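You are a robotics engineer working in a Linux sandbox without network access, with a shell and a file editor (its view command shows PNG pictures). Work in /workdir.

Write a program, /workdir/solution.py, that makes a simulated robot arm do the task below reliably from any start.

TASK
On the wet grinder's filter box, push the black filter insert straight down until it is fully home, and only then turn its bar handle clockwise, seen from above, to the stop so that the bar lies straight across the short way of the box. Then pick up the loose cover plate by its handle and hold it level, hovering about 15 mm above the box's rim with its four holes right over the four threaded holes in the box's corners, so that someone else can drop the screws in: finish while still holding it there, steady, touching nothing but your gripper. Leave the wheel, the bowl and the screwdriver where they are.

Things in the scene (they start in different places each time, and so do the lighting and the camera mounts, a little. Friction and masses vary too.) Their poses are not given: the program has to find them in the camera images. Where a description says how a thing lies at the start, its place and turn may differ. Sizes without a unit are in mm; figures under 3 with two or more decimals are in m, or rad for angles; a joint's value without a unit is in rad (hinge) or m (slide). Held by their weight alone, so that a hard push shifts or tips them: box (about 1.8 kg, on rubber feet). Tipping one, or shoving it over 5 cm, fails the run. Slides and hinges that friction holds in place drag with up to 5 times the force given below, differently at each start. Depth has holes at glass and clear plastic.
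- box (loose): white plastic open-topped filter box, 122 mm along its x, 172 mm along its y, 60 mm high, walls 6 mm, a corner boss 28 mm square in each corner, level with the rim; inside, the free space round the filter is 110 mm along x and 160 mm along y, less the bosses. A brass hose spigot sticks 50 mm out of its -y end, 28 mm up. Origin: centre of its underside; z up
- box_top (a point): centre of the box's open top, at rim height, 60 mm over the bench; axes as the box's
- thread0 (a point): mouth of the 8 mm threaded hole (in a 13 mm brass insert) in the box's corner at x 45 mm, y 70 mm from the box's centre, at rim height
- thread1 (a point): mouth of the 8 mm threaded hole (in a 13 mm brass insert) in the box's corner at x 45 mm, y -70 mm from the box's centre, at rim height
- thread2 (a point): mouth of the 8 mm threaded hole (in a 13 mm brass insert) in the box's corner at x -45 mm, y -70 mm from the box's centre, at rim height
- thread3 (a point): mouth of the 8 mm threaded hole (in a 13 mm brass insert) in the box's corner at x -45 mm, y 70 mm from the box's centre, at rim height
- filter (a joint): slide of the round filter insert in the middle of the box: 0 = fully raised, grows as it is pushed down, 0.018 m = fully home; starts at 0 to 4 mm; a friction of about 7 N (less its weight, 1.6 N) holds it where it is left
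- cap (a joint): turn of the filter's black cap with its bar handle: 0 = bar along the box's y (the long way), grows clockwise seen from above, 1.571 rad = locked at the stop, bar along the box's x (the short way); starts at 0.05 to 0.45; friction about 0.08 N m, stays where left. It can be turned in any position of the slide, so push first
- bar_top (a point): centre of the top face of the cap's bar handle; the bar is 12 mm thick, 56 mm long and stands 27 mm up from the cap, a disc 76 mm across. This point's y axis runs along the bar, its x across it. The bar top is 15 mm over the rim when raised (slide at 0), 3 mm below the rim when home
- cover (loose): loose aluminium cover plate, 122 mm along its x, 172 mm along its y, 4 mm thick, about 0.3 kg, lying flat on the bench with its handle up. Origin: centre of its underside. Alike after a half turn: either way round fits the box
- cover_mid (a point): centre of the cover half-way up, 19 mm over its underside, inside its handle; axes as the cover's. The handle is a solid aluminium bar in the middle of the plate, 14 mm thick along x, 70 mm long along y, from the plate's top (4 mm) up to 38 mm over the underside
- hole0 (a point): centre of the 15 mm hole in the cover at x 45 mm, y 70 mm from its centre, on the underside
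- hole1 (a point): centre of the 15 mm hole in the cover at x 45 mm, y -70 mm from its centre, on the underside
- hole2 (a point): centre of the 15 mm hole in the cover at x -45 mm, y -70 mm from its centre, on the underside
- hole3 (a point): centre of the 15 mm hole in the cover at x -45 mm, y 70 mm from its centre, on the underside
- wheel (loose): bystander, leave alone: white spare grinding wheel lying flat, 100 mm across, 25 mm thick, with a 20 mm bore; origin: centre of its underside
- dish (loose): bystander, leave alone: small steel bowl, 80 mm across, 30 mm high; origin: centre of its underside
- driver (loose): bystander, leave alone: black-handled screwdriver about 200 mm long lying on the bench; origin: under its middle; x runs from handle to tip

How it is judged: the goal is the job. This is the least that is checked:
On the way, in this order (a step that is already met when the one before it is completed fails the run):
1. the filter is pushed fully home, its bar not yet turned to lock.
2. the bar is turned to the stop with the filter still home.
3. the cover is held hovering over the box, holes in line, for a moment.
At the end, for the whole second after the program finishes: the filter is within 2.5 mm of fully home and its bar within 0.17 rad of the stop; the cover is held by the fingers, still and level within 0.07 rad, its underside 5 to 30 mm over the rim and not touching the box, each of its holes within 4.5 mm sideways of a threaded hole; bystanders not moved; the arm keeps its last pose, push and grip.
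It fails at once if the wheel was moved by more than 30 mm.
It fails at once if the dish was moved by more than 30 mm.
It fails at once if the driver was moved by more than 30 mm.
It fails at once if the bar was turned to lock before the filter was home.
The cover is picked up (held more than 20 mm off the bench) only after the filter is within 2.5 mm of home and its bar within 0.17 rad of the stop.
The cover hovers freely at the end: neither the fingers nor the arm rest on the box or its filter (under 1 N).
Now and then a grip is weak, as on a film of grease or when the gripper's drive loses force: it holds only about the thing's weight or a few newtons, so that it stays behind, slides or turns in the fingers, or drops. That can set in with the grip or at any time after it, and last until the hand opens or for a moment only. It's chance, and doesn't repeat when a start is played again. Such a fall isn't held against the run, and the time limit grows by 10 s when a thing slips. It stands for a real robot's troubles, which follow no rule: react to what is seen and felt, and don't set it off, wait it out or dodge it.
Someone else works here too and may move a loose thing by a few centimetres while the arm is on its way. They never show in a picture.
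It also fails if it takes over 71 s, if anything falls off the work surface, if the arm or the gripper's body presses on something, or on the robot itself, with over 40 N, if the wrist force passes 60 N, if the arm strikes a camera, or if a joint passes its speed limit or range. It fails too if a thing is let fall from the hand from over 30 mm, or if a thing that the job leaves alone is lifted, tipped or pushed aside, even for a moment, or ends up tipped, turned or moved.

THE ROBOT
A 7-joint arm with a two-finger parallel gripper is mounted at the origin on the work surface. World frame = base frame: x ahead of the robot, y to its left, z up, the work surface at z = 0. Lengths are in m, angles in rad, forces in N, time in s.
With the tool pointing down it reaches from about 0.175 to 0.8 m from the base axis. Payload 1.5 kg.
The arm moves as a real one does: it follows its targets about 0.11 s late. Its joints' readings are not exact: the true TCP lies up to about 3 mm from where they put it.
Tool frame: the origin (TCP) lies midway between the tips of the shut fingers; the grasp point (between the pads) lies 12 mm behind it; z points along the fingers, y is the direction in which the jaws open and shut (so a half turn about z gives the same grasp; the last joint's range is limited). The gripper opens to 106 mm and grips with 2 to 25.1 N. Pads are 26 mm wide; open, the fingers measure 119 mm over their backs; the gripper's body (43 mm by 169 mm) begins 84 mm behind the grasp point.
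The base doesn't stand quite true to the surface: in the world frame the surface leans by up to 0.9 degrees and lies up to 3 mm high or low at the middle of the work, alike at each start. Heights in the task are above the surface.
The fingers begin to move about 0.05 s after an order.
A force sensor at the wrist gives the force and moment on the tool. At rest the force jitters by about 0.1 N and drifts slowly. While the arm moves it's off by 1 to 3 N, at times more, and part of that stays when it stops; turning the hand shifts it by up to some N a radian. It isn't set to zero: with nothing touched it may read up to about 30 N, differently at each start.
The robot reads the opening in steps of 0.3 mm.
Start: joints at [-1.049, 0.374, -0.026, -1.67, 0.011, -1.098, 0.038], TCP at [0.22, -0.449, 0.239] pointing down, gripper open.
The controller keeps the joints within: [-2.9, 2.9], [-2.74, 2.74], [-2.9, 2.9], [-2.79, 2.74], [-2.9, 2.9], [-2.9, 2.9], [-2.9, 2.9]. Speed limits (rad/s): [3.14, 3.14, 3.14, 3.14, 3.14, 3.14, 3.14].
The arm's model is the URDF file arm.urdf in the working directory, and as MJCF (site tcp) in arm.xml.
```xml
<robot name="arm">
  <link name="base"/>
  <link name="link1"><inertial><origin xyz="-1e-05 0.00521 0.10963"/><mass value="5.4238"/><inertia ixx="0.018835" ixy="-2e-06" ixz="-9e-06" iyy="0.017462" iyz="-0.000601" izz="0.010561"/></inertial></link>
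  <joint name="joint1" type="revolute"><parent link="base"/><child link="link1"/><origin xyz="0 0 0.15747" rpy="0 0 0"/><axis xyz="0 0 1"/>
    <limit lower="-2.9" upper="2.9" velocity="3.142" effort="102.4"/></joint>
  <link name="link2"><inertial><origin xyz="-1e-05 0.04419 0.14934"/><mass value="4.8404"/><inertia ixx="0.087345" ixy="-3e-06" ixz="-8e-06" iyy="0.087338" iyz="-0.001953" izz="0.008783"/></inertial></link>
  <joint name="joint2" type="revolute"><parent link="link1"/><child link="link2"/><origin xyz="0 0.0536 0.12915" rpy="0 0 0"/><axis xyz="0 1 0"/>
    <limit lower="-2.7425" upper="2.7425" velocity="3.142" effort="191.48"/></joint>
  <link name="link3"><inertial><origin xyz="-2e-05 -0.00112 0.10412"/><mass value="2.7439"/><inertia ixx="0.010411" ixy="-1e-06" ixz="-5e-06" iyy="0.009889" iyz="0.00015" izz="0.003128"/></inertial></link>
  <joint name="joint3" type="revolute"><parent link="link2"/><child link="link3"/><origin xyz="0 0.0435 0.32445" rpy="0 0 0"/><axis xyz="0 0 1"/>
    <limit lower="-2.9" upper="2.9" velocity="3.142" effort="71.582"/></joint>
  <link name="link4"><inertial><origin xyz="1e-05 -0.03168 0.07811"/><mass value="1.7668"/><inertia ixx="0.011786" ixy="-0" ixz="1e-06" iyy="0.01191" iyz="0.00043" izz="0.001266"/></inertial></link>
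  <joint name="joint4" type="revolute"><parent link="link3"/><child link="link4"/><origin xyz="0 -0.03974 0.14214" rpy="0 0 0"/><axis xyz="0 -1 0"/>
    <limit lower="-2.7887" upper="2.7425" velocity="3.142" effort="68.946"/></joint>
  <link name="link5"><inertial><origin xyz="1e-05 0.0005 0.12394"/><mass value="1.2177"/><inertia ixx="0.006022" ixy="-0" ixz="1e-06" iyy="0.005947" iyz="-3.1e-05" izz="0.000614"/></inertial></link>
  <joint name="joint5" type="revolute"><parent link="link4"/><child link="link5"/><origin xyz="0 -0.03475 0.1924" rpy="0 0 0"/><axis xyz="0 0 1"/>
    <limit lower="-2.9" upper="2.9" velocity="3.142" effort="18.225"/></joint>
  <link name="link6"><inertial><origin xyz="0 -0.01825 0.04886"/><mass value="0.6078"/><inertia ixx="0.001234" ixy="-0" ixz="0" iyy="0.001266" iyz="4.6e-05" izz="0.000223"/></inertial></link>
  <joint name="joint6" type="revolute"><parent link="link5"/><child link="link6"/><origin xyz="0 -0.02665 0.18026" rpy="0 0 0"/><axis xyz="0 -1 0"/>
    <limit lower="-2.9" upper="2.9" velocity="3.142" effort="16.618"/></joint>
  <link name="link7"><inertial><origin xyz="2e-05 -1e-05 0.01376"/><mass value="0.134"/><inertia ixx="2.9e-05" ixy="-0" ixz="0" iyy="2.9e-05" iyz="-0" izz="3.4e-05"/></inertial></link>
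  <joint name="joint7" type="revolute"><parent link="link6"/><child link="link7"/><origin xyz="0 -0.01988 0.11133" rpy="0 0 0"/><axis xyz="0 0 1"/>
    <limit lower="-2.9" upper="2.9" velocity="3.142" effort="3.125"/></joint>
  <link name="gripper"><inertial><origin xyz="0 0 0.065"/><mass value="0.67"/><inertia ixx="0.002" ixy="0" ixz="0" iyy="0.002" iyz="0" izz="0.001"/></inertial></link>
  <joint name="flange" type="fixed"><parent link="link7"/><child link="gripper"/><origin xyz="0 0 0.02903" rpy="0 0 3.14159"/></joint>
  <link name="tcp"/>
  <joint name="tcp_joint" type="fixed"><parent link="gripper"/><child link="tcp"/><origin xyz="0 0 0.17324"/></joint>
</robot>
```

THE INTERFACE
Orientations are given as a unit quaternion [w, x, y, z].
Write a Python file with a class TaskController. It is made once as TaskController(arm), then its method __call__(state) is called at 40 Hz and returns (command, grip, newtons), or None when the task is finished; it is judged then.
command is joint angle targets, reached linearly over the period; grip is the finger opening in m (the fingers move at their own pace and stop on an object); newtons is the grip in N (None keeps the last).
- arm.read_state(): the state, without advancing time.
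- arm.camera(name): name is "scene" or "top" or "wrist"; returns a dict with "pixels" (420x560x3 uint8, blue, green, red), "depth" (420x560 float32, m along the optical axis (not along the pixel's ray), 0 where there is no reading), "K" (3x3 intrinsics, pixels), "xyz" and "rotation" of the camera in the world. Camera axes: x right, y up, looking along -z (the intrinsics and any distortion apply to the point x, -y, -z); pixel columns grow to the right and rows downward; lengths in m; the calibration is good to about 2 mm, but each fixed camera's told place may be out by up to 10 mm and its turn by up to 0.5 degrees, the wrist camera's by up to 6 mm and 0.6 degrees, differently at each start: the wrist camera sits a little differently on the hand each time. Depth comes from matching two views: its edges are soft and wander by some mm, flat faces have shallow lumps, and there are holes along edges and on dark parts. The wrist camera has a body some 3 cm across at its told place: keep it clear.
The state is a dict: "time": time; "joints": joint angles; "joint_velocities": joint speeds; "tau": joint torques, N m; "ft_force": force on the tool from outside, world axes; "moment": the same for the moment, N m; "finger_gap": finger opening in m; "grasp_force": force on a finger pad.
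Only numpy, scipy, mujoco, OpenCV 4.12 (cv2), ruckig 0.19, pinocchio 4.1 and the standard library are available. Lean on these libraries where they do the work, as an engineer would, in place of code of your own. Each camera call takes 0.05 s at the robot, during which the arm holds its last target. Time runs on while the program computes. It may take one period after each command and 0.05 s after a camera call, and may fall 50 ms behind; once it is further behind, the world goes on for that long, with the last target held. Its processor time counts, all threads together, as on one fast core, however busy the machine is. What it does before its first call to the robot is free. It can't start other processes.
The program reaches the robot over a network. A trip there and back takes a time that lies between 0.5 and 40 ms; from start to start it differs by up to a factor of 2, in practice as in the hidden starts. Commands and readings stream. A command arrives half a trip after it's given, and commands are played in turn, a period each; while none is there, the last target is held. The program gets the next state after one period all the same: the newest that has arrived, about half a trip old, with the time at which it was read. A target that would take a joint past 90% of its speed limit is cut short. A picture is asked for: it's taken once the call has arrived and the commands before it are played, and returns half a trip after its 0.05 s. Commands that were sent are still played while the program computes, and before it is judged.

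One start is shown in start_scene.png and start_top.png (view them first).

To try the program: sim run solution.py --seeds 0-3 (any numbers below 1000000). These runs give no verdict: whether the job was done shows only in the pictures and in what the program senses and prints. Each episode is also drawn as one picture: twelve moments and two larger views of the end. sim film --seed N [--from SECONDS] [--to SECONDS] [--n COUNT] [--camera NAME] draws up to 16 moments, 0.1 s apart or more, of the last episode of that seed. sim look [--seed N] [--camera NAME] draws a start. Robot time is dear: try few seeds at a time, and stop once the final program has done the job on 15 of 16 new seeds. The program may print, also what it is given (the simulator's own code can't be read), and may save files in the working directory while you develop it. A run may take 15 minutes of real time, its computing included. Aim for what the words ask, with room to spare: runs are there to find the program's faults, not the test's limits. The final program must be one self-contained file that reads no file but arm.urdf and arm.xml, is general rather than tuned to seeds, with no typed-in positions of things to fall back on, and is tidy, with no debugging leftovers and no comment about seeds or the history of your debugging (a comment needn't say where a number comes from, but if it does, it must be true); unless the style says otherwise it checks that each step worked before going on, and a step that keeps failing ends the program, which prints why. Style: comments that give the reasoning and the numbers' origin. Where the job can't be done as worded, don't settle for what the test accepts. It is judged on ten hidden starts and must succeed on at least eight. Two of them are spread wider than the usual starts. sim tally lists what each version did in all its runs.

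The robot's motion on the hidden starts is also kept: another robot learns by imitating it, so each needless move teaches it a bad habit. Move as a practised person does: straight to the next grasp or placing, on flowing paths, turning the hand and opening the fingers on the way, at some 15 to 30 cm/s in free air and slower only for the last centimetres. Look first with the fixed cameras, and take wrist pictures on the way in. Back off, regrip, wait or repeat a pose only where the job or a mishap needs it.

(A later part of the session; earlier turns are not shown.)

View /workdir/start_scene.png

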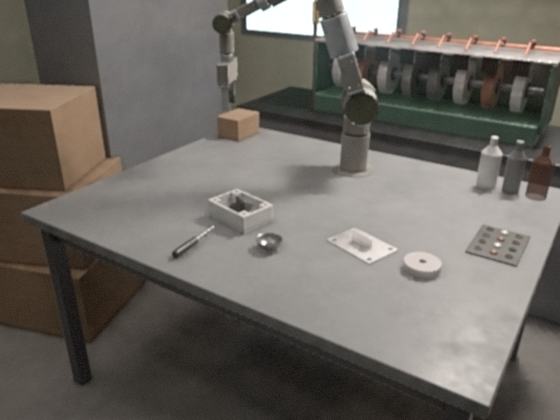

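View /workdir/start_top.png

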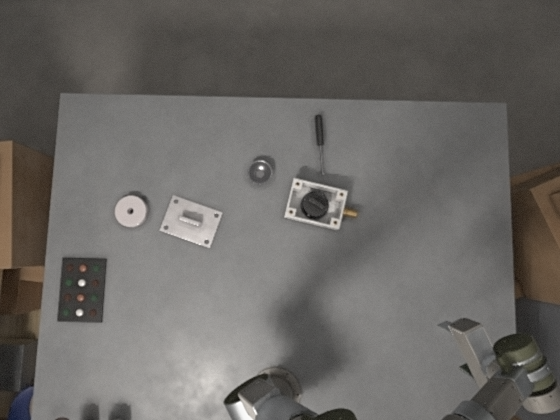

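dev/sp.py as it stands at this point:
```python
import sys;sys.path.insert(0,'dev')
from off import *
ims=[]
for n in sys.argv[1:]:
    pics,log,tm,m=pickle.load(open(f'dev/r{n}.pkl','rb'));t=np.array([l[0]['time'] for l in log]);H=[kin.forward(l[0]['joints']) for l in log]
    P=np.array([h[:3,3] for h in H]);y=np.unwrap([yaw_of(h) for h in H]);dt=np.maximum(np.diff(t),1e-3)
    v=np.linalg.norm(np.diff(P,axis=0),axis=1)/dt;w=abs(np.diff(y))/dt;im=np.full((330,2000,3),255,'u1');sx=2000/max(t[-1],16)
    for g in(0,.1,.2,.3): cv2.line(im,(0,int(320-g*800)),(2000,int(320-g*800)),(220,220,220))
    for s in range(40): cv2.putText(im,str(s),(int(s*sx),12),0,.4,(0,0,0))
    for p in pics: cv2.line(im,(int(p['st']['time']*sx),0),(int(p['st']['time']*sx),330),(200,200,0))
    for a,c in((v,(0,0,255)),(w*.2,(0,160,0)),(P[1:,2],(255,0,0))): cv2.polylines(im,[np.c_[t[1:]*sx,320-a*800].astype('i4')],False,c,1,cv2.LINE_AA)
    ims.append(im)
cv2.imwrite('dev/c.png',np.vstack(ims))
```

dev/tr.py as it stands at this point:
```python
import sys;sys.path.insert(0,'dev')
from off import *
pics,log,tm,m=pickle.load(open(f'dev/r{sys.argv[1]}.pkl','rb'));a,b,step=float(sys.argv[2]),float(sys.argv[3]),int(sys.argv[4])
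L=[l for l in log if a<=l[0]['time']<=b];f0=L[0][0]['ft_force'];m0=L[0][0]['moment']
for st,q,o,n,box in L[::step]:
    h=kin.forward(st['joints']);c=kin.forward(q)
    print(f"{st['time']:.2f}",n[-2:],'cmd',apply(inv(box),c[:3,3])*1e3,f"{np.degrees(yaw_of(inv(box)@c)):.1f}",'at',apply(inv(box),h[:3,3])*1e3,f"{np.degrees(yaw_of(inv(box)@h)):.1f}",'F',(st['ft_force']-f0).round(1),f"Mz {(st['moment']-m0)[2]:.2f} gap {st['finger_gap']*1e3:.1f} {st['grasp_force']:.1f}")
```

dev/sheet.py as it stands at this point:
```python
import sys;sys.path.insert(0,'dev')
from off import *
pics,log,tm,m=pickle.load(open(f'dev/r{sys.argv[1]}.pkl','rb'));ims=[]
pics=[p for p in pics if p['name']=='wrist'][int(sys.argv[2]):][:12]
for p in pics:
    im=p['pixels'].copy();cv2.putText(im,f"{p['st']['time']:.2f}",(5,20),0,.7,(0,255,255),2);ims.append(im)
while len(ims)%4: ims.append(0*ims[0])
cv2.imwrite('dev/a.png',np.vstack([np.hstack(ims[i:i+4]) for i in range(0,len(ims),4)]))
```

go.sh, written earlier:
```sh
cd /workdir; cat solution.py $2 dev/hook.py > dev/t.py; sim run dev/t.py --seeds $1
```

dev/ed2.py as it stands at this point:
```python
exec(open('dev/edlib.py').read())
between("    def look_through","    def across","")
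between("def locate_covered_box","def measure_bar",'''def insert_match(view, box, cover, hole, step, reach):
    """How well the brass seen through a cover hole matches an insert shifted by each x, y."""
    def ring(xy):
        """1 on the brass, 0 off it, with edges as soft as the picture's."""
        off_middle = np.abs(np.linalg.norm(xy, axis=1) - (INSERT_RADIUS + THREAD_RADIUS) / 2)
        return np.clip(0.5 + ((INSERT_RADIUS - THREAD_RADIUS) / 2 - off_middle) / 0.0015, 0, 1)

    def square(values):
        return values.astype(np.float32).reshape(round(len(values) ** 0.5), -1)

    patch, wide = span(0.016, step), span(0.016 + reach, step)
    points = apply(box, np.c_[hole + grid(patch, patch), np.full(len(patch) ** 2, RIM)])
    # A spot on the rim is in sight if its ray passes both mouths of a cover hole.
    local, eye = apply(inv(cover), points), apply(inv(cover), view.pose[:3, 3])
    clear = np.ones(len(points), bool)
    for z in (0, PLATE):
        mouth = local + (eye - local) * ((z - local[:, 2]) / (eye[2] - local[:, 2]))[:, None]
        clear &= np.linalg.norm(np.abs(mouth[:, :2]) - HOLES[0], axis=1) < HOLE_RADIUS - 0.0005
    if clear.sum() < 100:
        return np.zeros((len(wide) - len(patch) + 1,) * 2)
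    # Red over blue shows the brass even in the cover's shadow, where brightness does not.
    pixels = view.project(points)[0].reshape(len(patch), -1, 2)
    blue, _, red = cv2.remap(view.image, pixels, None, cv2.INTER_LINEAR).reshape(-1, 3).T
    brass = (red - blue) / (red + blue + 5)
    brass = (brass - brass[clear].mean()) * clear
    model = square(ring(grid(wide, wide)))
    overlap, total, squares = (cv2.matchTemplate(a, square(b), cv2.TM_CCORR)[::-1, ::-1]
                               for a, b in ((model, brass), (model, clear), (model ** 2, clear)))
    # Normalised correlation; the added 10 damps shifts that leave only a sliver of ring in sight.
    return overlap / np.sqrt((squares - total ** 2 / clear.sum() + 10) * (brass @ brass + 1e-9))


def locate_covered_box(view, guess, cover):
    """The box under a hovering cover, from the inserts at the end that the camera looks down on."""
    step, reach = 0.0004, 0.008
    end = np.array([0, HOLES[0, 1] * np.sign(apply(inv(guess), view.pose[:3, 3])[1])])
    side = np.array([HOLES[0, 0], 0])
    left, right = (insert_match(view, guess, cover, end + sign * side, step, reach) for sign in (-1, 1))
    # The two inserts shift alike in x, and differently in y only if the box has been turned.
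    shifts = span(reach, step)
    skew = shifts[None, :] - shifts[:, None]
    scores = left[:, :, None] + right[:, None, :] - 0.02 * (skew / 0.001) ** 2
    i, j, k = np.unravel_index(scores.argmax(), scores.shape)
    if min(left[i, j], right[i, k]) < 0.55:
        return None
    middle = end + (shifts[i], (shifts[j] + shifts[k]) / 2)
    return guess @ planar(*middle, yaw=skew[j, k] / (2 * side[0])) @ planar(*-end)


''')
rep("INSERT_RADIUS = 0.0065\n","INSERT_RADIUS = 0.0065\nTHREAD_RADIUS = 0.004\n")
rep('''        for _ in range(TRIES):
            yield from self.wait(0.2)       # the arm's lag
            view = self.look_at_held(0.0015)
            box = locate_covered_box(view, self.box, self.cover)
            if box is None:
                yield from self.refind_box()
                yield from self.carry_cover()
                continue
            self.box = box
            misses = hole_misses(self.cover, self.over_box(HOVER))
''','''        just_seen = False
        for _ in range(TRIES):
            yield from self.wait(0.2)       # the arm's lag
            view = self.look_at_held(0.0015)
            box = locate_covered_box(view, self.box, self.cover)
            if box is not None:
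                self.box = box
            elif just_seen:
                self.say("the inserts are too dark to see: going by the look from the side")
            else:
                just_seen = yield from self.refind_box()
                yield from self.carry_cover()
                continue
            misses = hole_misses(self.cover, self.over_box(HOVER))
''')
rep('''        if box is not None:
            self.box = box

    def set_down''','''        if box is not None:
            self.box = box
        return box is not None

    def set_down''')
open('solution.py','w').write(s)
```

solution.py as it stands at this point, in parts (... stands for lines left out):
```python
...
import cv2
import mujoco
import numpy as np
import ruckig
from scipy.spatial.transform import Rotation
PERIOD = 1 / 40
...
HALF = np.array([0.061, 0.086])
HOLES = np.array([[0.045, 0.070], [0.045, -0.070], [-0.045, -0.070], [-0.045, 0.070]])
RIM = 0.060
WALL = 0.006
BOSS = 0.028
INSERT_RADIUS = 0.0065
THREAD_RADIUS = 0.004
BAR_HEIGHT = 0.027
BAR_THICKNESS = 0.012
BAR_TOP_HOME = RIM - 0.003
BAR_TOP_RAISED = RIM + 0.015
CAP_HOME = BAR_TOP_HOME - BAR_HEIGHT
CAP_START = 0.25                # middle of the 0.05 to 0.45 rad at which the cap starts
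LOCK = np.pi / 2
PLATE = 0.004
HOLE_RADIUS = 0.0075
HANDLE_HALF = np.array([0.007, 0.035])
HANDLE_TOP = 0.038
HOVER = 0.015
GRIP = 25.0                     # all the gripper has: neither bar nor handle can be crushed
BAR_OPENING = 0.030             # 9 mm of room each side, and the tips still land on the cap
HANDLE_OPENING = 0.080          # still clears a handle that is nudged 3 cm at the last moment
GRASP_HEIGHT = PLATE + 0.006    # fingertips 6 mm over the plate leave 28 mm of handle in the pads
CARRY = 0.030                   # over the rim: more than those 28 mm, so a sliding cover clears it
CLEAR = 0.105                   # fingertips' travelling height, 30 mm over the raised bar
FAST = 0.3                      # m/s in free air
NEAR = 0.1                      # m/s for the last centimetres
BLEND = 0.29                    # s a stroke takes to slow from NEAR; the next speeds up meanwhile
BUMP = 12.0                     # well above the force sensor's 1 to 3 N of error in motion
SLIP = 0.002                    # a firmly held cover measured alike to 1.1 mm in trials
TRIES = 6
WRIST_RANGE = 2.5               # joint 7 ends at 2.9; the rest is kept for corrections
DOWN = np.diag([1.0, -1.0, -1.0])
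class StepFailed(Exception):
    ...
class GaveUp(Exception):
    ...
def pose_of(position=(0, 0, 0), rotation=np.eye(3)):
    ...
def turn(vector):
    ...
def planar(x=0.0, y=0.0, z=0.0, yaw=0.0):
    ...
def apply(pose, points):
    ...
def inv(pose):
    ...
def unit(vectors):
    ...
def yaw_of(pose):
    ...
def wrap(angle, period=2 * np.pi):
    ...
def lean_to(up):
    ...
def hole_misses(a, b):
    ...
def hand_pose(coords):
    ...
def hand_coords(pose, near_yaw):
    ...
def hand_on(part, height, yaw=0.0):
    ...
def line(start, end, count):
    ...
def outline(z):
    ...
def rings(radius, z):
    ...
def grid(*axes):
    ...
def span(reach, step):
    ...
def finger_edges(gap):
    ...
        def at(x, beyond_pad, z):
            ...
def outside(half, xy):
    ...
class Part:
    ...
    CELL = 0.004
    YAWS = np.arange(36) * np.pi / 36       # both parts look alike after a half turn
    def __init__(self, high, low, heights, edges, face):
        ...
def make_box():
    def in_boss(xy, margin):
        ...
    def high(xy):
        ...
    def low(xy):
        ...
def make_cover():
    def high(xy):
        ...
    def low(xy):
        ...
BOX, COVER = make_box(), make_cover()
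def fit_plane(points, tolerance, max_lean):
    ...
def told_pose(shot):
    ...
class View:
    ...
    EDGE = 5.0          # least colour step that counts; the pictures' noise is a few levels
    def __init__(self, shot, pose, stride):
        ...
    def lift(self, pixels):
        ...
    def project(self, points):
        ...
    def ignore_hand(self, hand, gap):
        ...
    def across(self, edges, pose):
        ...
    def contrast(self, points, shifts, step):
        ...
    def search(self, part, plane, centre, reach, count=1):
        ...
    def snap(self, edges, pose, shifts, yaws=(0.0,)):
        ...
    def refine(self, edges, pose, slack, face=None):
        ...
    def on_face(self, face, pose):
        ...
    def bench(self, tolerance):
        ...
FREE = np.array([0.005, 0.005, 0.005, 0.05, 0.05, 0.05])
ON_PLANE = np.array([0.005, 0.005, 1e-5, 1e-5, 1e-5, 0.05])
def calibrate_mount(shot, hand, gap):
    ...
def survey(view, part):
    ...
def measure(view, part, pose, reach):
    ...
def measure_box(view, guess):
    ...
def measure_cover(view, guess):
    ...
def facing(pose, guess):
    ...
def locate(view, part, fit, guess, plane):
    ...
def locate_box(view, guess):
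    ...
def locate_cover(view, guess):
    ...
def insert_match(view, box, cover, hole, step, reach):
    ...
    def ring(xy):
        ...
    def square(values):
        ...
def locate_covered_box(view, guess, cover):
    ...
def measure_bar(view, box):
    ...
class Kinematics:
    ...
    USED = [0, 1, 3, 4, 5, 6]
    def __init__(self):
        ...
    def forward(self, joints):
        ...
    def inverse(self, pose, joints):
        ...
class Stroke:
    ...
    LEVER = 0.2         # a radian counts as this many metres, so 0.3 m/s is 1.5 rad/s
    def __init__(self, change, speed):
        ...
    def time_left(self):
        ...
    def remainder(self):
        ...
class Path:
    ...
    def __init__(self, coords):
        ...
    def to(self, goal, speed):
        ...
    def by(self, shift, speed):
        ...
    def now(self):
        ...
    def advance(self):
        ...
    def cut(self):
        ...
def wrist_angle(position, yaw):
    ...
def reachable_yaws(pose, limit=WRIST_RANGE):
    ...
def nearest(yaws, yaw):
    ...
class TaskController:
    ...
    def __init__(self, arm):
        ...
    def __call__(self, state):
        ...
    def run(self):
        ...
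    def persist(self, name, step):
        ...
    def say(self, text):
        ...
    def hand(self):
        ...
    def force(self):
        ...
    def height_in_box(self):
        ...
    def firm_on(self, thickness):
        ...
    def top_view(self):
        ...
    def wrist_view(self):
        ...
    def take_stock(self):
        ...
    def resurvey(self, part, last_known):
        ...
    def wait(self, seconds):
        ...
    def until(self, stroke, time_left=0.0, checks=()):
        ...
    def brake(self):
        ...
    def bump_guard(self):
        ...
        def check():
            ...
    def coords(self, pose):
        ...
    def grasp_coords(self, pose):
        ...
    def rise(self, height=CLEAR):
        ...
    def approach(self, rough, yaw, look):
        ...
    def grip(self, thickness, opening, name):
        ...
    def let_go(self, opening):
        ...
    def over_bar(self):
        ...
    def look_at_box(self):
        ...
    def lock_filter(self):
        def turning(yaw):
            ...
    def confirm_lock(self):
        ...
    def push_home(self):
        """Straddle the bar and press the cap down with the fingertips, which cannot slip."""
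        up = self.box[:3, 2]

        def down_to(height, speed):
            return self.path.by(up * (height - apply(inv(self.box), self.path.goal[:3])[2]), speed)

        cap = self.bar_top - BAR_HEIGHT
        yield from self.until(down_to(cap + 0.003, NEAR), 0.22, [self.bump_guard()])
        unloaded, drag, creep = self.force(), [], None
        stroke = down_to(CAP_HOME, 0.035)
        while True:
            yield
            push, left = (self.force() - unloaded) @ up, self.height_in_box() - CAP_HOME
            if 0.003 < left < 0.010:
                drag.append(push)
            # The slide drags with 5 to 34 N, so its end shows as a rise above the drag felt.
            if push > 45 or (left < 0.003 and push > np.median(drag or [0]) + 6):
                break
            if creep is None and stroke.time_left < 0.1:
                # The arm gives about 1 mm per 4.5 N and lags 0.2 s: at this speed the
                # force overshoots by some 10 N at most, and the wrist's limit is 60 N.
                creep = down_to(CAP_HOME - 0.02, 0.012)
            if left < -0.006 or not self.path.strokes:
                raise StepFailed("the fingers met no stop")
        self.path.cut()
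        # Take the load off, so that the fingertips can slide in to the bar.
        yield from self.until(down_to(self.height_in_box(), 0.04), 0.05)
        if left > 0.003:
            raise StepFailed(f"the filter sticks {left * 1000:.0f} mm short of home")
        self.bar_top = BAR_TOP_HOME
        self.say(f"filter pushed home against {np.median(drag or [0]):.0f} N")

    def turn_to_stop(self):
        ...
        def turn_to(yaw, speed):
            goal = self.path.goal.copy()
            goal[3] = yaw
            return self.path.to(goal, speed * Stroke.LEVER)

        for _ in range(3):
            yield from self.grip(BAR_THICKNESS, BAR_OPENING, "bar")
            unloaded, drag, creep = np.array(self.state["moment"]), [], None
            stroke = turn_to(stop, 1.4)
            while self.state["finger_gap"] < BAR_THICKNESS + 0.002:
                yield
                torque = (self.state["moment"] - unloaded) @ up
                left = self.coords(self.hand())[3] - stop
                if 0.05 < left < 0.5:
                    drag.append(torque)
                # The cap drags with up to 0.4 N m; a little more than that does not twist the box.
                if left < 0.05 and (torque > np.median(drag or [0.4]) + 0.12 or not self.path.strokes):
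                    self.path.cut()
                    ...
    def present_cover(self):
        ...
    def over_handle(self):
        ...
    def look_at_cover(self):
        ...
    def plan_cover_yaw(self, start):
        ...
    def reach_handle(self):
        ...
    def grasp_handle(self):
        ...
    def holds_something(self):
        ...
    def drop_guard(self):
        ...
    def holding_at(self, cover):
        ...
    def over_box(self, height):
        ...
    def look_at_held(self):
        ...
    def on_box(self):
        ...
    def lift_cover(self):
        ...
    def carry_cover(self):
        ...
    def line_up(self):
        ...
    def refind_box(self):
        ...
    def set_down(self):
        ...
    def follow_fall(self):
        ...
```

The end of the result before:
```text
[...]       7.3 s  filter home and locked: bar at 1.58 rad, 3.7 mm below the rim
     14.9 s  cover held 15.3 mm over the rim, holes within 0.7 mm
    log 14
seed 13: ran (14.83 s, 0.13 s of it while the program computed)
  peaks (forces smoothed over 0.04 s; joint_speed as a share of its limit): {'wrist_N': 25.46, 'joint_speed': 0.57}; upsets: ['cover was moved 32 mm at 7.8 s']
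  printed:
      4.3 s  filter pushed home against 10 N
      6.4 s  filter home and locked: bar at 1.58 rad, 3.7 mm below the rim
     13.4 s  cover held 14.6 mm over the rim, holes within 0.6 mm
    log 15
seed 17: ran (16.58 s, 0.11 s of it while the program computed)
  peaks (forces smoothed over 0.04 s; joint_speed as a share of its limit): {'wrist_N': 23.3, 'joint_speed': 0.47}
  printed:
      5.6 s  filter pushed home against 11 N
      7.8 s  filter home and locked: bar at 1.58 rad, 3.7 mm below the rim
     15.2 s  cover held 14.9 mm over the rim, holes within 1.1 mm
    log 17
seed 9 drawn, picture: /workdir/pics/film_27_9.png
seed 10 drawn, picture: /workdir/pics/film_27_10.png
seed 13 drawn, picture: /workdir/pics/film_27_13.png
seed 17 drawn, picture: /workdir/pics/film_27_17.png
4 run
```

```bash
cd /workdir; python3 dev/sp.py 16 15 17; python3 dev/tr.py 15 2.0 7.6 3 | cut -c1-190; python3 dev/sheet.py 15 0
```

View /workdir/dev/c.png

View /workdir/dev/a.png

```text
2.02 ['approach', 'until'] cmd [  6.72  14.46 124.13] -109.1 at [ 23.38  48.78 133.92] -120.2 F [0. 0. 0.] Mz 0.00 gap 30.1 0.0
2.09 ['approach', 'until'] cmd [  2.92   5.81 121.39] -106.3 at [ 15.9   31.16 128.96] -114.8 F [0.1 0.6 1. ] Mz 0.05 gap 30.1 0.0
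2.17 ['approach', 'until'] cmd [  0.86   1.17 117.63] -104.8 at [ 10.03  17.15 124.96] -110.4 F [-0.6  1.2  0.5] Mz 0.09 gap 30.1 0.0
2.24 ['approach', 'until'] cmd [ -3.85  -7.55 120.23] -104.3 at [  1.65  -0.02 130.6 ] -107.2 F [-0.2  0.8  0.7] Mz 0.12 gap 30.1 0.0
2.42 ['approach', 'until'] cmd [ -3.76  -7.31 112.52] -104.1 at [ -1.71  -7.96 122.33] -104.5 F [-1.   1.   0.1] Mz 0.13 gap 30.1 0.0
2.49 ['approach', 'until'] cmd [ -3.14  -6.02 103.62] -103.1 at [ -4.07  -7.47 121.37] -104.3 F [-0.7  1.   2. ] Mz 0.15 gap 30.1 0.0
2.57 ['push_home', 'until'] cmd [-2.08 -3.95 94.57] -101.4 at [ -5.96  -7.7  115.63] -104.0 F [-0.2  1.4  1.2] Mz 0.17 gap 30.1 0.0
2.64 ['push_home', 'until'] cmd [-0.98 -1.85 87.38] -99.7 at [ -4.03  -7.11 106.27] -103.1 F [-0.8  1.1  0.8] Mz 0.18 gap 30.1 0.0
2.72 ['push_home', 'until'] cmd [-0.23 -0.43 81.14] -98.6 at [-2.57 -5.19 96.85] -101.7 F [-0.   0.8  0.1] Mz 0.19 gap 30.1 0.0
2.79 ['push_home', 'until'] cmd [-0.01 -0.02 74.13] -98.2 at [-1.22 -3.04 89.  ] -100.1 F [-0.7  1.3  0.9] Mz 0.22 gap 30.1 0.0
2.87 ['push_home', 'until'] cmd [ 0.   -0.   66.64] -98.2 at [-0.65 -1.4  82.56] -99.0 F [-0.4  1.2  0.8] Mz 0.24 gap 30.1 0.0
2.94 ['push_home', 'until'] cmd [ 0.   -0.   59.14] -98.2 at [-0.56 -0.52 75.9 ] -98.4 F [-0.4  0.9  1.1] Mz 0.22 gap 30.1 0.0
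3.02 ['lock_filter', 'push_home'] cmd [ 0.   -0.   52.22] -98.2 at [-0.42 -0.43 68.51] -98.2 F [-1.   1.1  0.9] Mz 0.23 gap 30.1 0.0
3.09 ['lock_filter', 'push_home'] cmd [ 0.   -0.   46.99] -98.2 at [-0.28 -0.39 60.96] -98.2 F [-1.1  1.2  0.9] Mz 0.24 gap 30.1 0.0
3.17 ['lock_filter', 'push_home'] cmd [ 0.   -0.   43.29] -98.2 at [-0.04 -0.28 53.8 ] -98.2 F [-0.9  1.   0.7] Mz 0.24 gap 30.1 0.0
3.24 ['lock_filter', 'push_home'] cmd [ 0.  -0.  40.6] -98.2 at [ 0.17 -0.27 48.06] -98.2 F [-0.4  1.1  0.9] Mz 0.24 gap 30.1 0.0
3.32 ['lock_filter', 'push_home'] cmd [ 0.   -0.   37.97] -98.2 at [ 0.09 -0.05 44.1 ] -98.2 F [-0.9  1.   0.5] Mz 0.23 gap 30.1 0.0
3.39 ['lock_filter', 'push_home'] cmd [ 0.   -0.   35.35] -98.2 at [ 0.08  0.02 42.72] -98.2 F [-2.5  2.5 10.7] Mz 0.24 gap 30.1 4.8
3.47 ['lock_filter', 'push_home'] cmd [ 0.   -0.   32.72] -98.2 at [ 0.09  0.04 40.2 ] -98.2 F [-2.4  3.3 10.9] Mz 0.26 gap 30.1 5.1
3.54 ['lock_filter', 'push_home'] cmd [-0.   -0.   30.54] -98.2 at [ 0.11  0.02 37.66] -98.2 F [-2.7  2.7 11.1] Mz 0.25 gap 30.1 5.0
3.62 ['lock_filter', 'push_home'] cmd [-0.   -0.   29.68] -98.2 at [ 0.13  0.03 35.  ] -98.2 F [-2.6  2.9 10.8] Mz 0.25 gap 30.1 5.0
3.69 ['lock_filter', 'push_home'] cmd [-0.   -0.   28.79] -98.2 at [ 0.15  0.03 32.66] -98.2 F [-2.5  2.8 10.2] Mz 0.24 gap 30.1 4.9
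3.77 ['lock_filter', 'push_home'] cmd [-0.   -0.   27.89] -98.2 at [ 0.16  0.03 31.32] -98.2 F [-2.5  3.1 10.4] Mz 0.25 gap 30.1 4.7
3.84 ['lock_filter', 'push_home'] cmd [-0.   -0.   26.99] -98.2 at [ 0.16  0.03 30.41] -98.2 F [-2.6  2.9 10.3] Mz 0.26 gap 30.1 4.7
3.92 ['lock_filter', 'push_home'] cmd [-0.   -0.   26.09] -98.2 at [ 0.17  0.03 29.51] -98.2 F [-2.7  2.9 10.3] Mz 0.25 gap 30.1 4.7
3.99 ['lock_filter', 'push_home'] cmd [-0.   -0.   25.19] -98.2 at [ 0.16  0.05 29.23] -98.2 F [-3.4  3.6 16.2] Mz 0.26 gap 30.1 7.7
4.07 ['push_home', 'until'] cmd [ 0.    0.   25.54] -98.2 at [ 0.14  0.06 29.14] -98.2 F [-4.5  4.4 21.7] Mz 0.26 gap 30.1 10.4
4.14 ['push_home', 'until'] cmd [ 0.   -0.   27.26] -98.2 at [ 0.12  0.07 29.07] -98.2 F [-5.2  5.1 25.7] Mz 0.25 gap 30.1 12.4
4.22 ['push_home', 'until'] cmd [ 0.   -0.   28.91] -98.2 at [ 0.12  0.07 29.06] -98.2 F [-5.3  5.1 25.7] Mz 0.26 gap 30.1 12.4
4.29 ['turn_to_stop', 'grip'] cmd [ 0.   0.  29.2] -98.2 at [ 0.15  0.05 29.15] -98.2 F [-4.   4.2 18.6] Mz 0.27 gap 30.1 8.9
4.37 ['turn_to_stop', 'grip'] cmd [ 0.  -0.  29.2] -98.2 at [ 0.29  0.03 29.27] -98.2 F [-2.9  2.9 10.1] Mz 0.24 gap 29.8 4.5
4.44 ['turn_to_stop', 'grip'] cmd [ 0.  -0.  29.2] -98.2 at [ 1.62  0.18 29.29] -98.2 F [-3.3  2.2  9.1] Mz 0.25 gap 19.5 4.0
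4.52 ['lock_filter', 'turn_to_stop'] cmd [-0.   0.  29.2] -98.2 at [ 0.57  0.48 29.29] -98.5 F [-2.1  2.1  9.6] Mz 0.10 gap 11.9 31.5
4.59 ['lock_filter', 'turn_to_stop'] cmd [-0.   0.  29.2] -98.7 at [ 0.58  0.46 29.3 ] -98.5 F [-2.1  1.8  8.3] Mz 0.10 gap 11.9 31.3
4.67 ['lock_filter', 'turn_to_stop'] cmd [-0.   0.  29.2] -100.1 at [ 0.58  0.45 29.31] -98.5 F [-2.   1.3  7.4] Mz 0.12 gap 11.9 31.1
4.74 ['lock_filter', 'turn_to_stop'] cmd [-0.   0.  29.2] -102.8 at [ 0.59  0.46 29.31] -98.7 F [-2.   1.6  7.2] Mz 0.28 gap 11.9 30.4
4.82 ['lock_filter', 'turn_to_stop'] cmd [-0.   0.  29.2] -106.8 at [ 0.6   0.49 29.31] -99.8 F [-2.   1.5  7.5] Mz 0.38 gap 11.9 30.6
4.89 ['lock_filter', 'turn_to_stop'] cmd [-0.   0.  29.2] -112.0 at [ 0.61  0.48 29.31] -102.2 F [-1.9  1.5  7.1] Mz 0.35 gap 11.9 30.6
4.97 ['lock_filter', 'turn_to_stop'] cmd [-0.   0.  29.2] -117.8 at [ 0.63  0.48 29.31] -105.8 F [-2.3  1.5  7.3] Mz 0.32 gap 11.9 30.6
5.04 ['lock_filter', 'turn_to_stop'] cmd [-0.   0.  29.2] -123.9 at [ 0.65  0.48 29.31] -110.5 F [-2.7  1.4  7.4] Mz 0.28 gap 11.9 29.9
5.12 ['lock_filter', 'turn_to_stop'] cmd [-0.   0.  29.2] -129.9 at [ 0.67  0.47 29.31] -116.1 F [-2.4  1.4  7.2] Mz 0.23 gap 11.9 29.9
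5.19 ['lock_filter', 'turn_to_stop'] cmd [-0.   0.  29.2] -135.9 at [ 0.7   0.46 29.31] -121.9 F [-2.2  1.9  7.8] Mz 0.16 gap 11.9 29.9
5.27 ['lock_filter', 'turn_to_stop'] cmd [-0.   0.  29.2] -141.9 at [ 0.72  0.45 29.31] -127.9 F [-2.8  2.1  7.7] Mz 0.11 gap 11.9 29.9
5.34 ['lock_filter', 'turn_to_stop'] cmd [-0.   0.  29.2] -147.9 at [ 0.74  0.44 29.31] -133.9 F [-2.9  1.4  7.9] Mz 0.07 gap 11.9 30.0
5.42 ['lock_filter', 'turn_to_stop'] cmd [-0.   0.  29.2] -153.9 at [ 0.76  0.42 29.31] -139.9 F [-3.4  1.6  7.3] Mz 0.03 gap 11.9 29.4
5.49 ['lock_filter', 'turn_to_stop'] cmd [-0.   0.  29.2] -160.0 at [ 0.77  0.4  29.31] -145.9 F [-3.6  2.2  7.9] Mz -0.02 gap 11.9 29.5
5.57 ['lock_filter', 'turn_to_stop'] cmd [-0.   0.  29.2] -165.8 at [ 0.79  0.38 29.31] -151.9 F [-3.5  1.9  8. ] Mz -0.03 gap 11.9 29.5
5.64 ['lock_filter', 'turn_to_stop'] cmd [-0.   0.  29.2] -171.1 at [ 0.8   0.36 29.31] -158.0 F [-4.4  2.4  7.6] Mz -0.04 gap 11.9 29.6
5.72 ['lock_filter', 'turn_to_stop'] cmd [-0.   0.  29.2] -175.2 at [ 0.81  0.34 29.31] -163.8 F [-3.7  2.1  7.6] Mz -0.06 gap 11.9 29.6
5.79 ['lock_filter', 'turn_to_stop'] cmd [-0.   0.  29.2] -178.0 at [ 0.82  0.32 29.3 ] -169.1 F [-3.8  2.5  7.8] Mz -0.05 gap 11.9 29.6
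5.87 ['lock_filter', 'turn_to_stop'] cmd [-0.   0.  29.2] -179.5 at [ 0.83  0.31 29.31] -173.4 F [-4.2  2.7  8.2] Mz -0.05 gap 11.9 29.6
5.94 ['lock_filter', 'turn_to_stop'] cmd [-0.   0.  29.2] -180.0 at [ 0.83  0.29 29.3 ] -176.6 F [-4.   2.7  8.5] Mz -0.08 gap 11.9 29.7
6.02 ['lock_filter', 'turn_to_stop'] cmd [-0.   0.  29.2] 179.8 at [ 0.83  0.29 29.3 ] -178.5 F [-4.2  2.8  8.2] Mz -0.07 gap 11.9 29.7
6.09 ['lock_filter', 'turn_to_stop'] cmd [-0.   0.  29.2] 179.2 at [ 0.83  0.28 29.3 ] -179.4 F [-4.   2.7  8.1] Mz -0.05 gap 11.9 29.7
6.17 ['lock_filter', 'turn_to_stop'] cmd [-0.   0.  29.2] 178.5 at [ 0.83  0.28 29.3 ] -179.9 F [-4.   2.9  8.2] Mz -0.05 gap 11.9 29.7
6.24 ['lock_filter', 'let_go'] cmd [ 0.  -0.  29.2] 178.1 at [ 0.84  0.27 29.3 ] 179.8 F [-4.2  2.7  8.1] Mz 0.10 gap 11.9 29.6
6.32 ['lock_filter', 'let_go'] cmd [-0.   0.  29.2] 178.1 at [ 0.84  0.27 29.3 ] 179.4 F [-4.3  2.8  8.2] Mz 0.27 gap 11.9 29.2
6.39 ['lock_filter', 'let_go'] cmd [ 0.  -0.  29.2] 178.1 at [ 0.14 -0.68 29.32] 178.2 F [-2.5  5.8  8.7] Mz -0.23 gap 18.0 3.8
6.56 ['rise', 'until'] cmd [ 0.   -0.   29.55] 178.1 at [-0.4  -4.08 29.32] 178.2 F [-1.7  8.7 10.3] Mz -0.23 gap 29.6 4.7
6.63 ['rise', 'until'] cmd [ 0.01 -0.03 32.01] 178.1 at [-0.41 -4.23 29.32] 178.2 F [-1.8  8.8 10.2] Mz -0.22 gap 29.8 4.7
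6.71 ['rise', 'until'] cmd [ 0.02 -0.11 38.46] 178.1 at [-0.43 -4.11 29.39] 178.2 F [-1.9  7.3  6.9] Mz -0.22 gap 29.8 3.1
6.78 ['rise', 'until'] cmd [ 0.04 -0.24 49.21] 178.1 at [ 1.06 -0.24 30.17] 178.1 F [-2.   0.7 -0.1] Mz -0.21 gap 30.1 0.0
6.86 ['rise', 'until'] cmd [ 0.07 -0.4  62.72] 178.1 at [ 2.79  0.63 35.18] 178.0 F [-3.   0.9 -0.4] Mz -0.20 gap 30.1 0.0
6.93 ['rise', 'until'] cmd [ 0.1  -0.57 76.87] 178.1 at [ 1.65 -0.31 45.39] 178.1 F [-2.6  2.1 -0. ] Mz -0.21 gap 30.1 0.0
7.01 ['rise', 'until'] cmd [ 0.13 -0.72 89.57] 178.1 at [ 1.02  0.68 58.72] 178.0 F [-1.7  0.1  0.3] Mz -0.22 gap 30.1 0.0
7.08 ['approach', 'until'] cmd [ 0.08 -1.17 98.75] 178.0 at [ 0.73 -0.53 72.71] 178.0 F [-2.3  1.4  0.4] Mz -0.21 gap 30.1 0.0
7.16 ['approach', 'until'] cmd [ -0.37  -3.64 103.49] 177.4 at [ 0.31  0.17 86.12] 178.0 F [-2.6  1.6  1.1] Mz -0.20 gap 32.5 0.0
7.23 ['approach', 'until'] cmd [ -1.58 -10.   104.81] 175.9 at [-0.   -0.34 96.45] 177.8 F [-2.6  1.9  1.5] Mz -0.20 gap 45.4 0.0
7.31 ['approach', 'until'] cmd [ -3.63 -20.75 104.77] 173.2 at [ -0.43  -1.93 102.51] 177.2 F [-2.5  0.8  1.4] Mz -0.20 gap 61.5 0.0
7.38 ['approach', 'until'] cmd [ -6.52 -35.93 104.59] 169.5 at [ -1.07  -7.07 104.47] 175.8 F [-2.5  0.1  1.2] Mz -0.20 gap 75.2 0.0
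7.46 ['approach', 'until'] cmd [-10.19 -55.18 104.37] 164.8 at [ -2.57 -16.53 105.24] 173.4 F [-3.2  0.7  1.7] Mz -0.17 gap 78.9 0.0
7.53 ['approach', 'until'] cmd [-14.3  -76.78 104.13] 159.6 at [ -5.53 -30.24 105.44] 170.0 F [-2.9  0.4  1.7] Mz -0.16 gap 79.7 0.0
```

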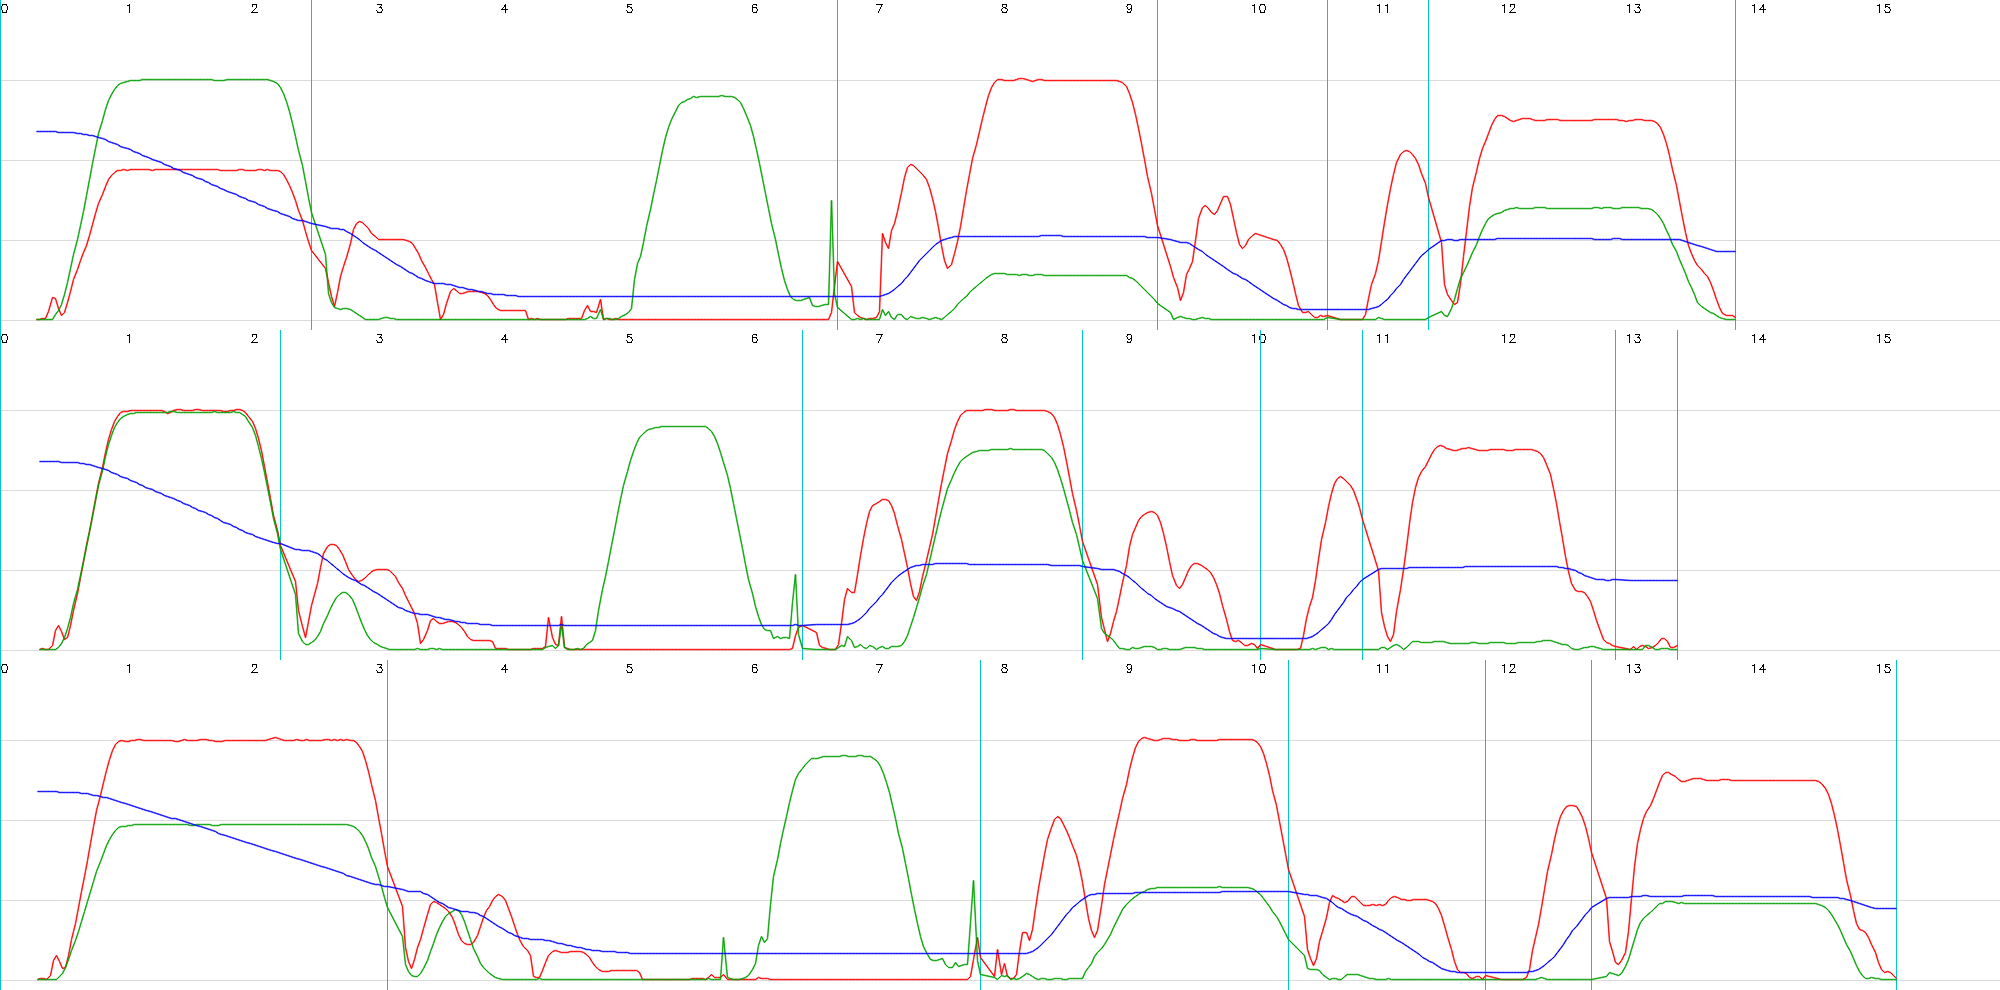

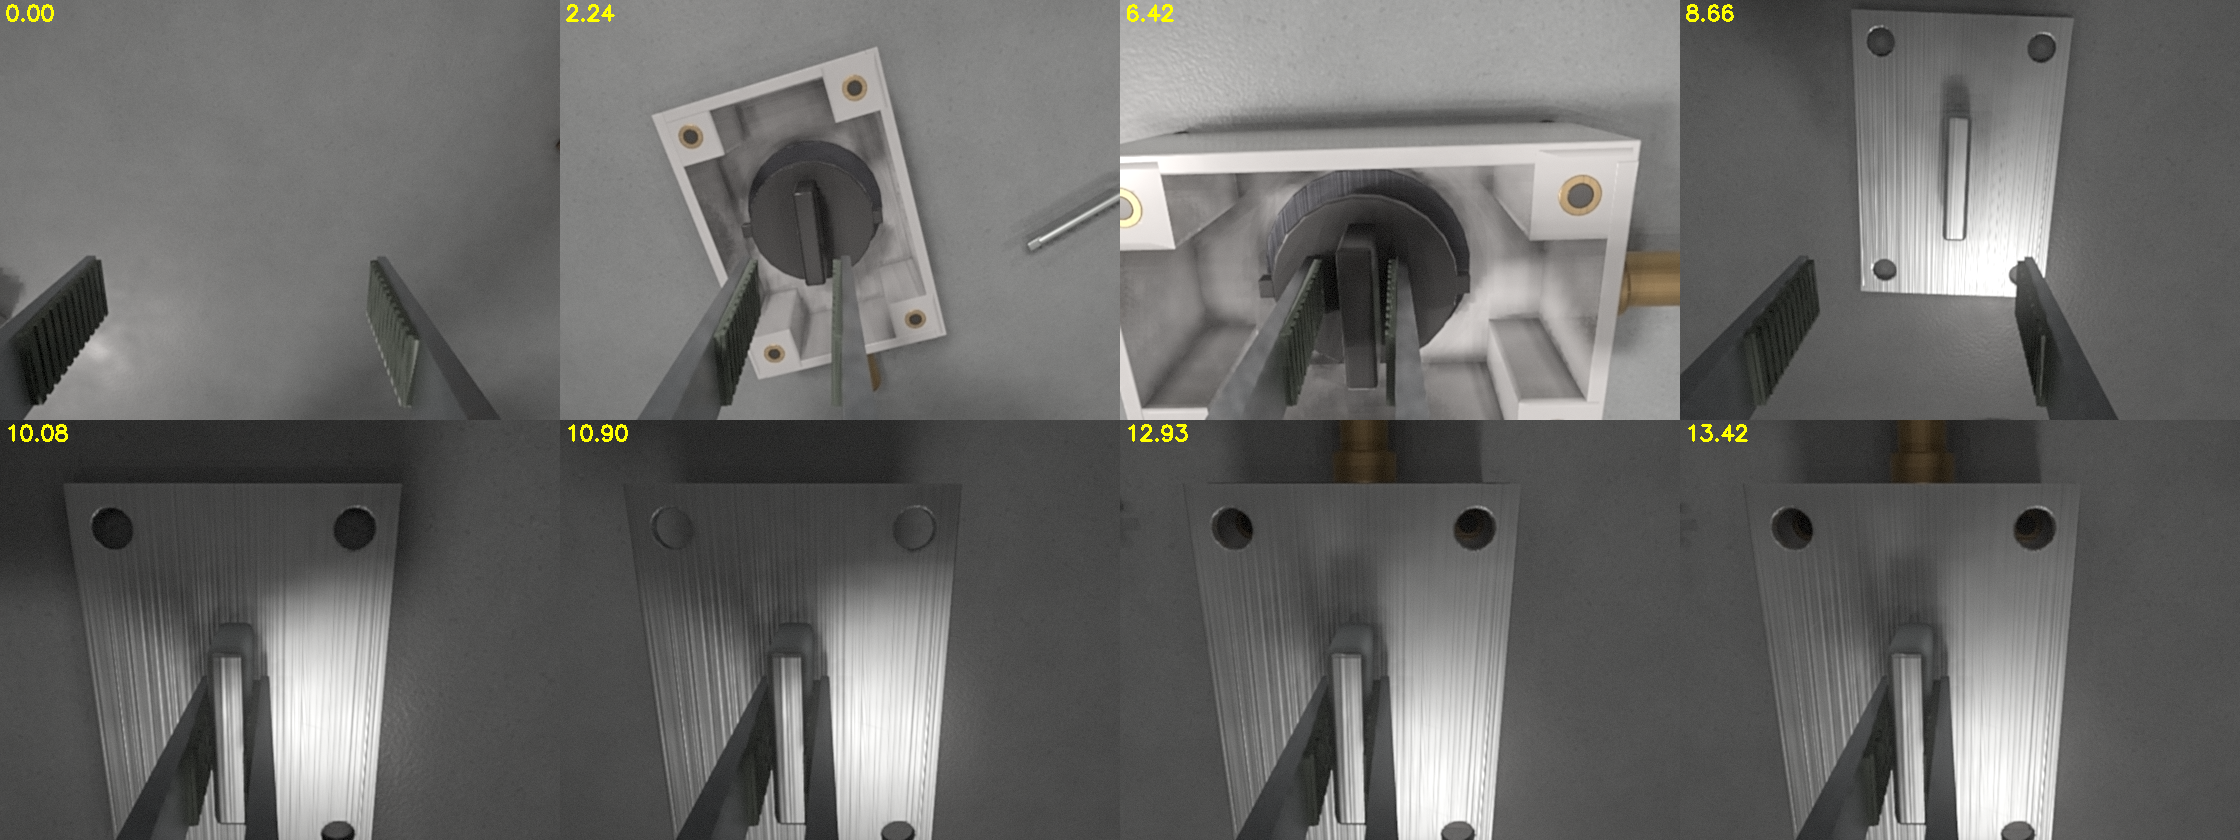

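```bash
cd /workdir; cat > dev/ed4.py <<'E'
exec(open('dev/edlib.py').read())
rep('''        # Take the load off, so that the fingertips can slide in to the bar.
        yield from self.until(down_to(self.height_in_box(), 0.04), 0.05)''','''        # Take the load off, so that the fingertips can slide in to the bar. Going back only
        # to the height read left 8 N on the cap in trials, hence a little higher.
        yield from self.until(down_to(self.height_in_box() + 0.0008, 0.04), 0.1)''')
rep('''                if 0.05 < left < 0.5:
                    drag.append(torque)
                # The cap drags with up to 0.4 N m; a little more than that does not twist the box.
                if left < 0.05 and (torque > np.median(drag or [0.4]) + 0.12 or not self.path.strokes):
''','''                # The reading drifts as the hand turns, so the stop shows as a rise over the
                # latest drag; 0.12 N m more is far too little to twist the box on its feet.
                if left > 0.03 or not drag:
                    drag.append(torque)
                elif torque > np.median(drag[-5:]) + 0.12 or not self.path.strokes:
''')
open('solution.py','w').write(s)
E
python3 dev/ed4.py
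mk(){ cat > dev/inj_$1.py <<E

_Clean=TaskController
class TaskController(_Clean):
    weak=None;done=False;n=0
    def __call__(s,st):
        r=_Clean.__call__(s,st)
        if r is None: return r
        q,o,f=r
        g=s.job;names=[]
        while g is not None and hasattr(g,'gi_code'): names.append(g.gi_code.co_name);g=g.gi_yieldfrom
        dist=9 if s.held is None else np.linalg.norm((s.hand()-s.box)[:2,3])
$2
        if s.weak is not None:
            if o>0: s.weak=None
            elif s.weak=='drop':
                s.n+=1
                if s.n<8: o=0.018
            else: f=s.weak
        return q,o,f
E
}
mk bar "        if not s.done and 'turn_to_stop' in names and 'grip' not in names: s.done=True;s.weak=2.0;s.say('INJECT')"
mk lift "        if not s.done and 'lift_cover' in names: s.done=True;s.weak='drop';s.n=-12;s.say('INJECT')"
mk edge "        if not s.done and 'carry_cover' in names and dist<0.14: s.done=True;s.weak='drop';s.say('INJECT')"
mk box "        if not s.done and 'lift_cover' in names: s.done=True;s.box=s.box@planar(0.02,-0.025,yaw=0.1);s.say('INJECT')"
for k in bar:11 lift:12 edge:14 box:15; do bash dev/go.sh ${k#*:} dev/inj_${k%:*}.py; done
```

```text
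seed 11: ran (21.9 s, 0.12 s of it while the program computed)
  peaks (forces smoothed over 0.04 s; joint_speed as a share of its limit): {'wrist_N': 18.13, 'joint_speed': 0.45}
  printed:
      5.0 s  filter pushed home against 7 N
      5.2 s  INJECT
      5.6 s  the bar turns in the fingers
      6.5 s  no firm grip on the bar
      7.3 s  no firm grip on the bar
      8.1 s  no firm grip on the bar
      8.2 s  locking the filter: the bar cannot be gripped
     11.3 s  filter pushed home against -0 N
     13.3 s  filter home and locked: bar at 1.60 rad, 3.5 mm below the rim
     20.5 s  cover held 14.6 mm over the rim, holes within 1.2 mm
    log 18
seed 11 drawn, picture: /workdir/pics/film_28_11.png
1 run
seed 12: ran (19.92 s, 0.12 s of it while the program computed)
  peaks (forces smoothed over 0.04 s; joint_speed as a share of its limit): {'wrist_N': 23.66, 'joint_speed': 0.45}
  printed:
      4.5 s  filter pushed home against 11 N
      6.7 s  filter home and locked: bar at 1.59 rad, 3.5 mm below the rim
     11.1 s  INJECT
     11.8 s  holding the cover over the box: the cover has left the fingers
     18.5 s  cover held 15.1 mm over the rim, holes within 0.3 mm
    log 19
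seed 12 drawn, picture: /workdir/pics/film_29_12.png
1 run
seed 14: ran (25.76 s, 0.25 s of it while the program computed)
  peaks (forces smoothed over 0.04 s; joint_speed as a share of its limit): {'wrist_N': 24.67, 'joint_speed': 0.45}
  printed:
      4.7 s  filter pushed home against 10 N
      6.7 s  filter home and locked: bar at 1.61 rad, 3.6 mm below the rim
     13.5 s  INJECT
     13.7 s  holding the cover over the box: the hand ran into something
     13.8 s  holding the cover over the box: the cover has left the fingers
     24.4 s  cover held 15.4 mm over the rim, holes within 1.4 mm
    log 20
seed 14 drawn, picture: /workdir/pics/film_30_14.png
1 run
seed 15: ran (20.41 s, 0.11 s of it while the program computed)
  peaks (forces smoothed over 0.04 s; joint_speed as a share of its limit): {'wrist_N': 22.54, 'joint_speed': 0.45}
  printed:
      5.4 s  filter pushed home against 11 N
      7.8 s  filter home and locked: bar at 1.65 rad, 3.8 mm below the rim
     12.1 s  INJECT
     15.9 s  no inserts show through the holes: looking for the box
     19.0 s  cover held 14.5 mm over the rim, holes within 0.2 mm
    log 21
seed 15 drawn, picture: /workdir/pics/film_31_15.png
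1 run
```

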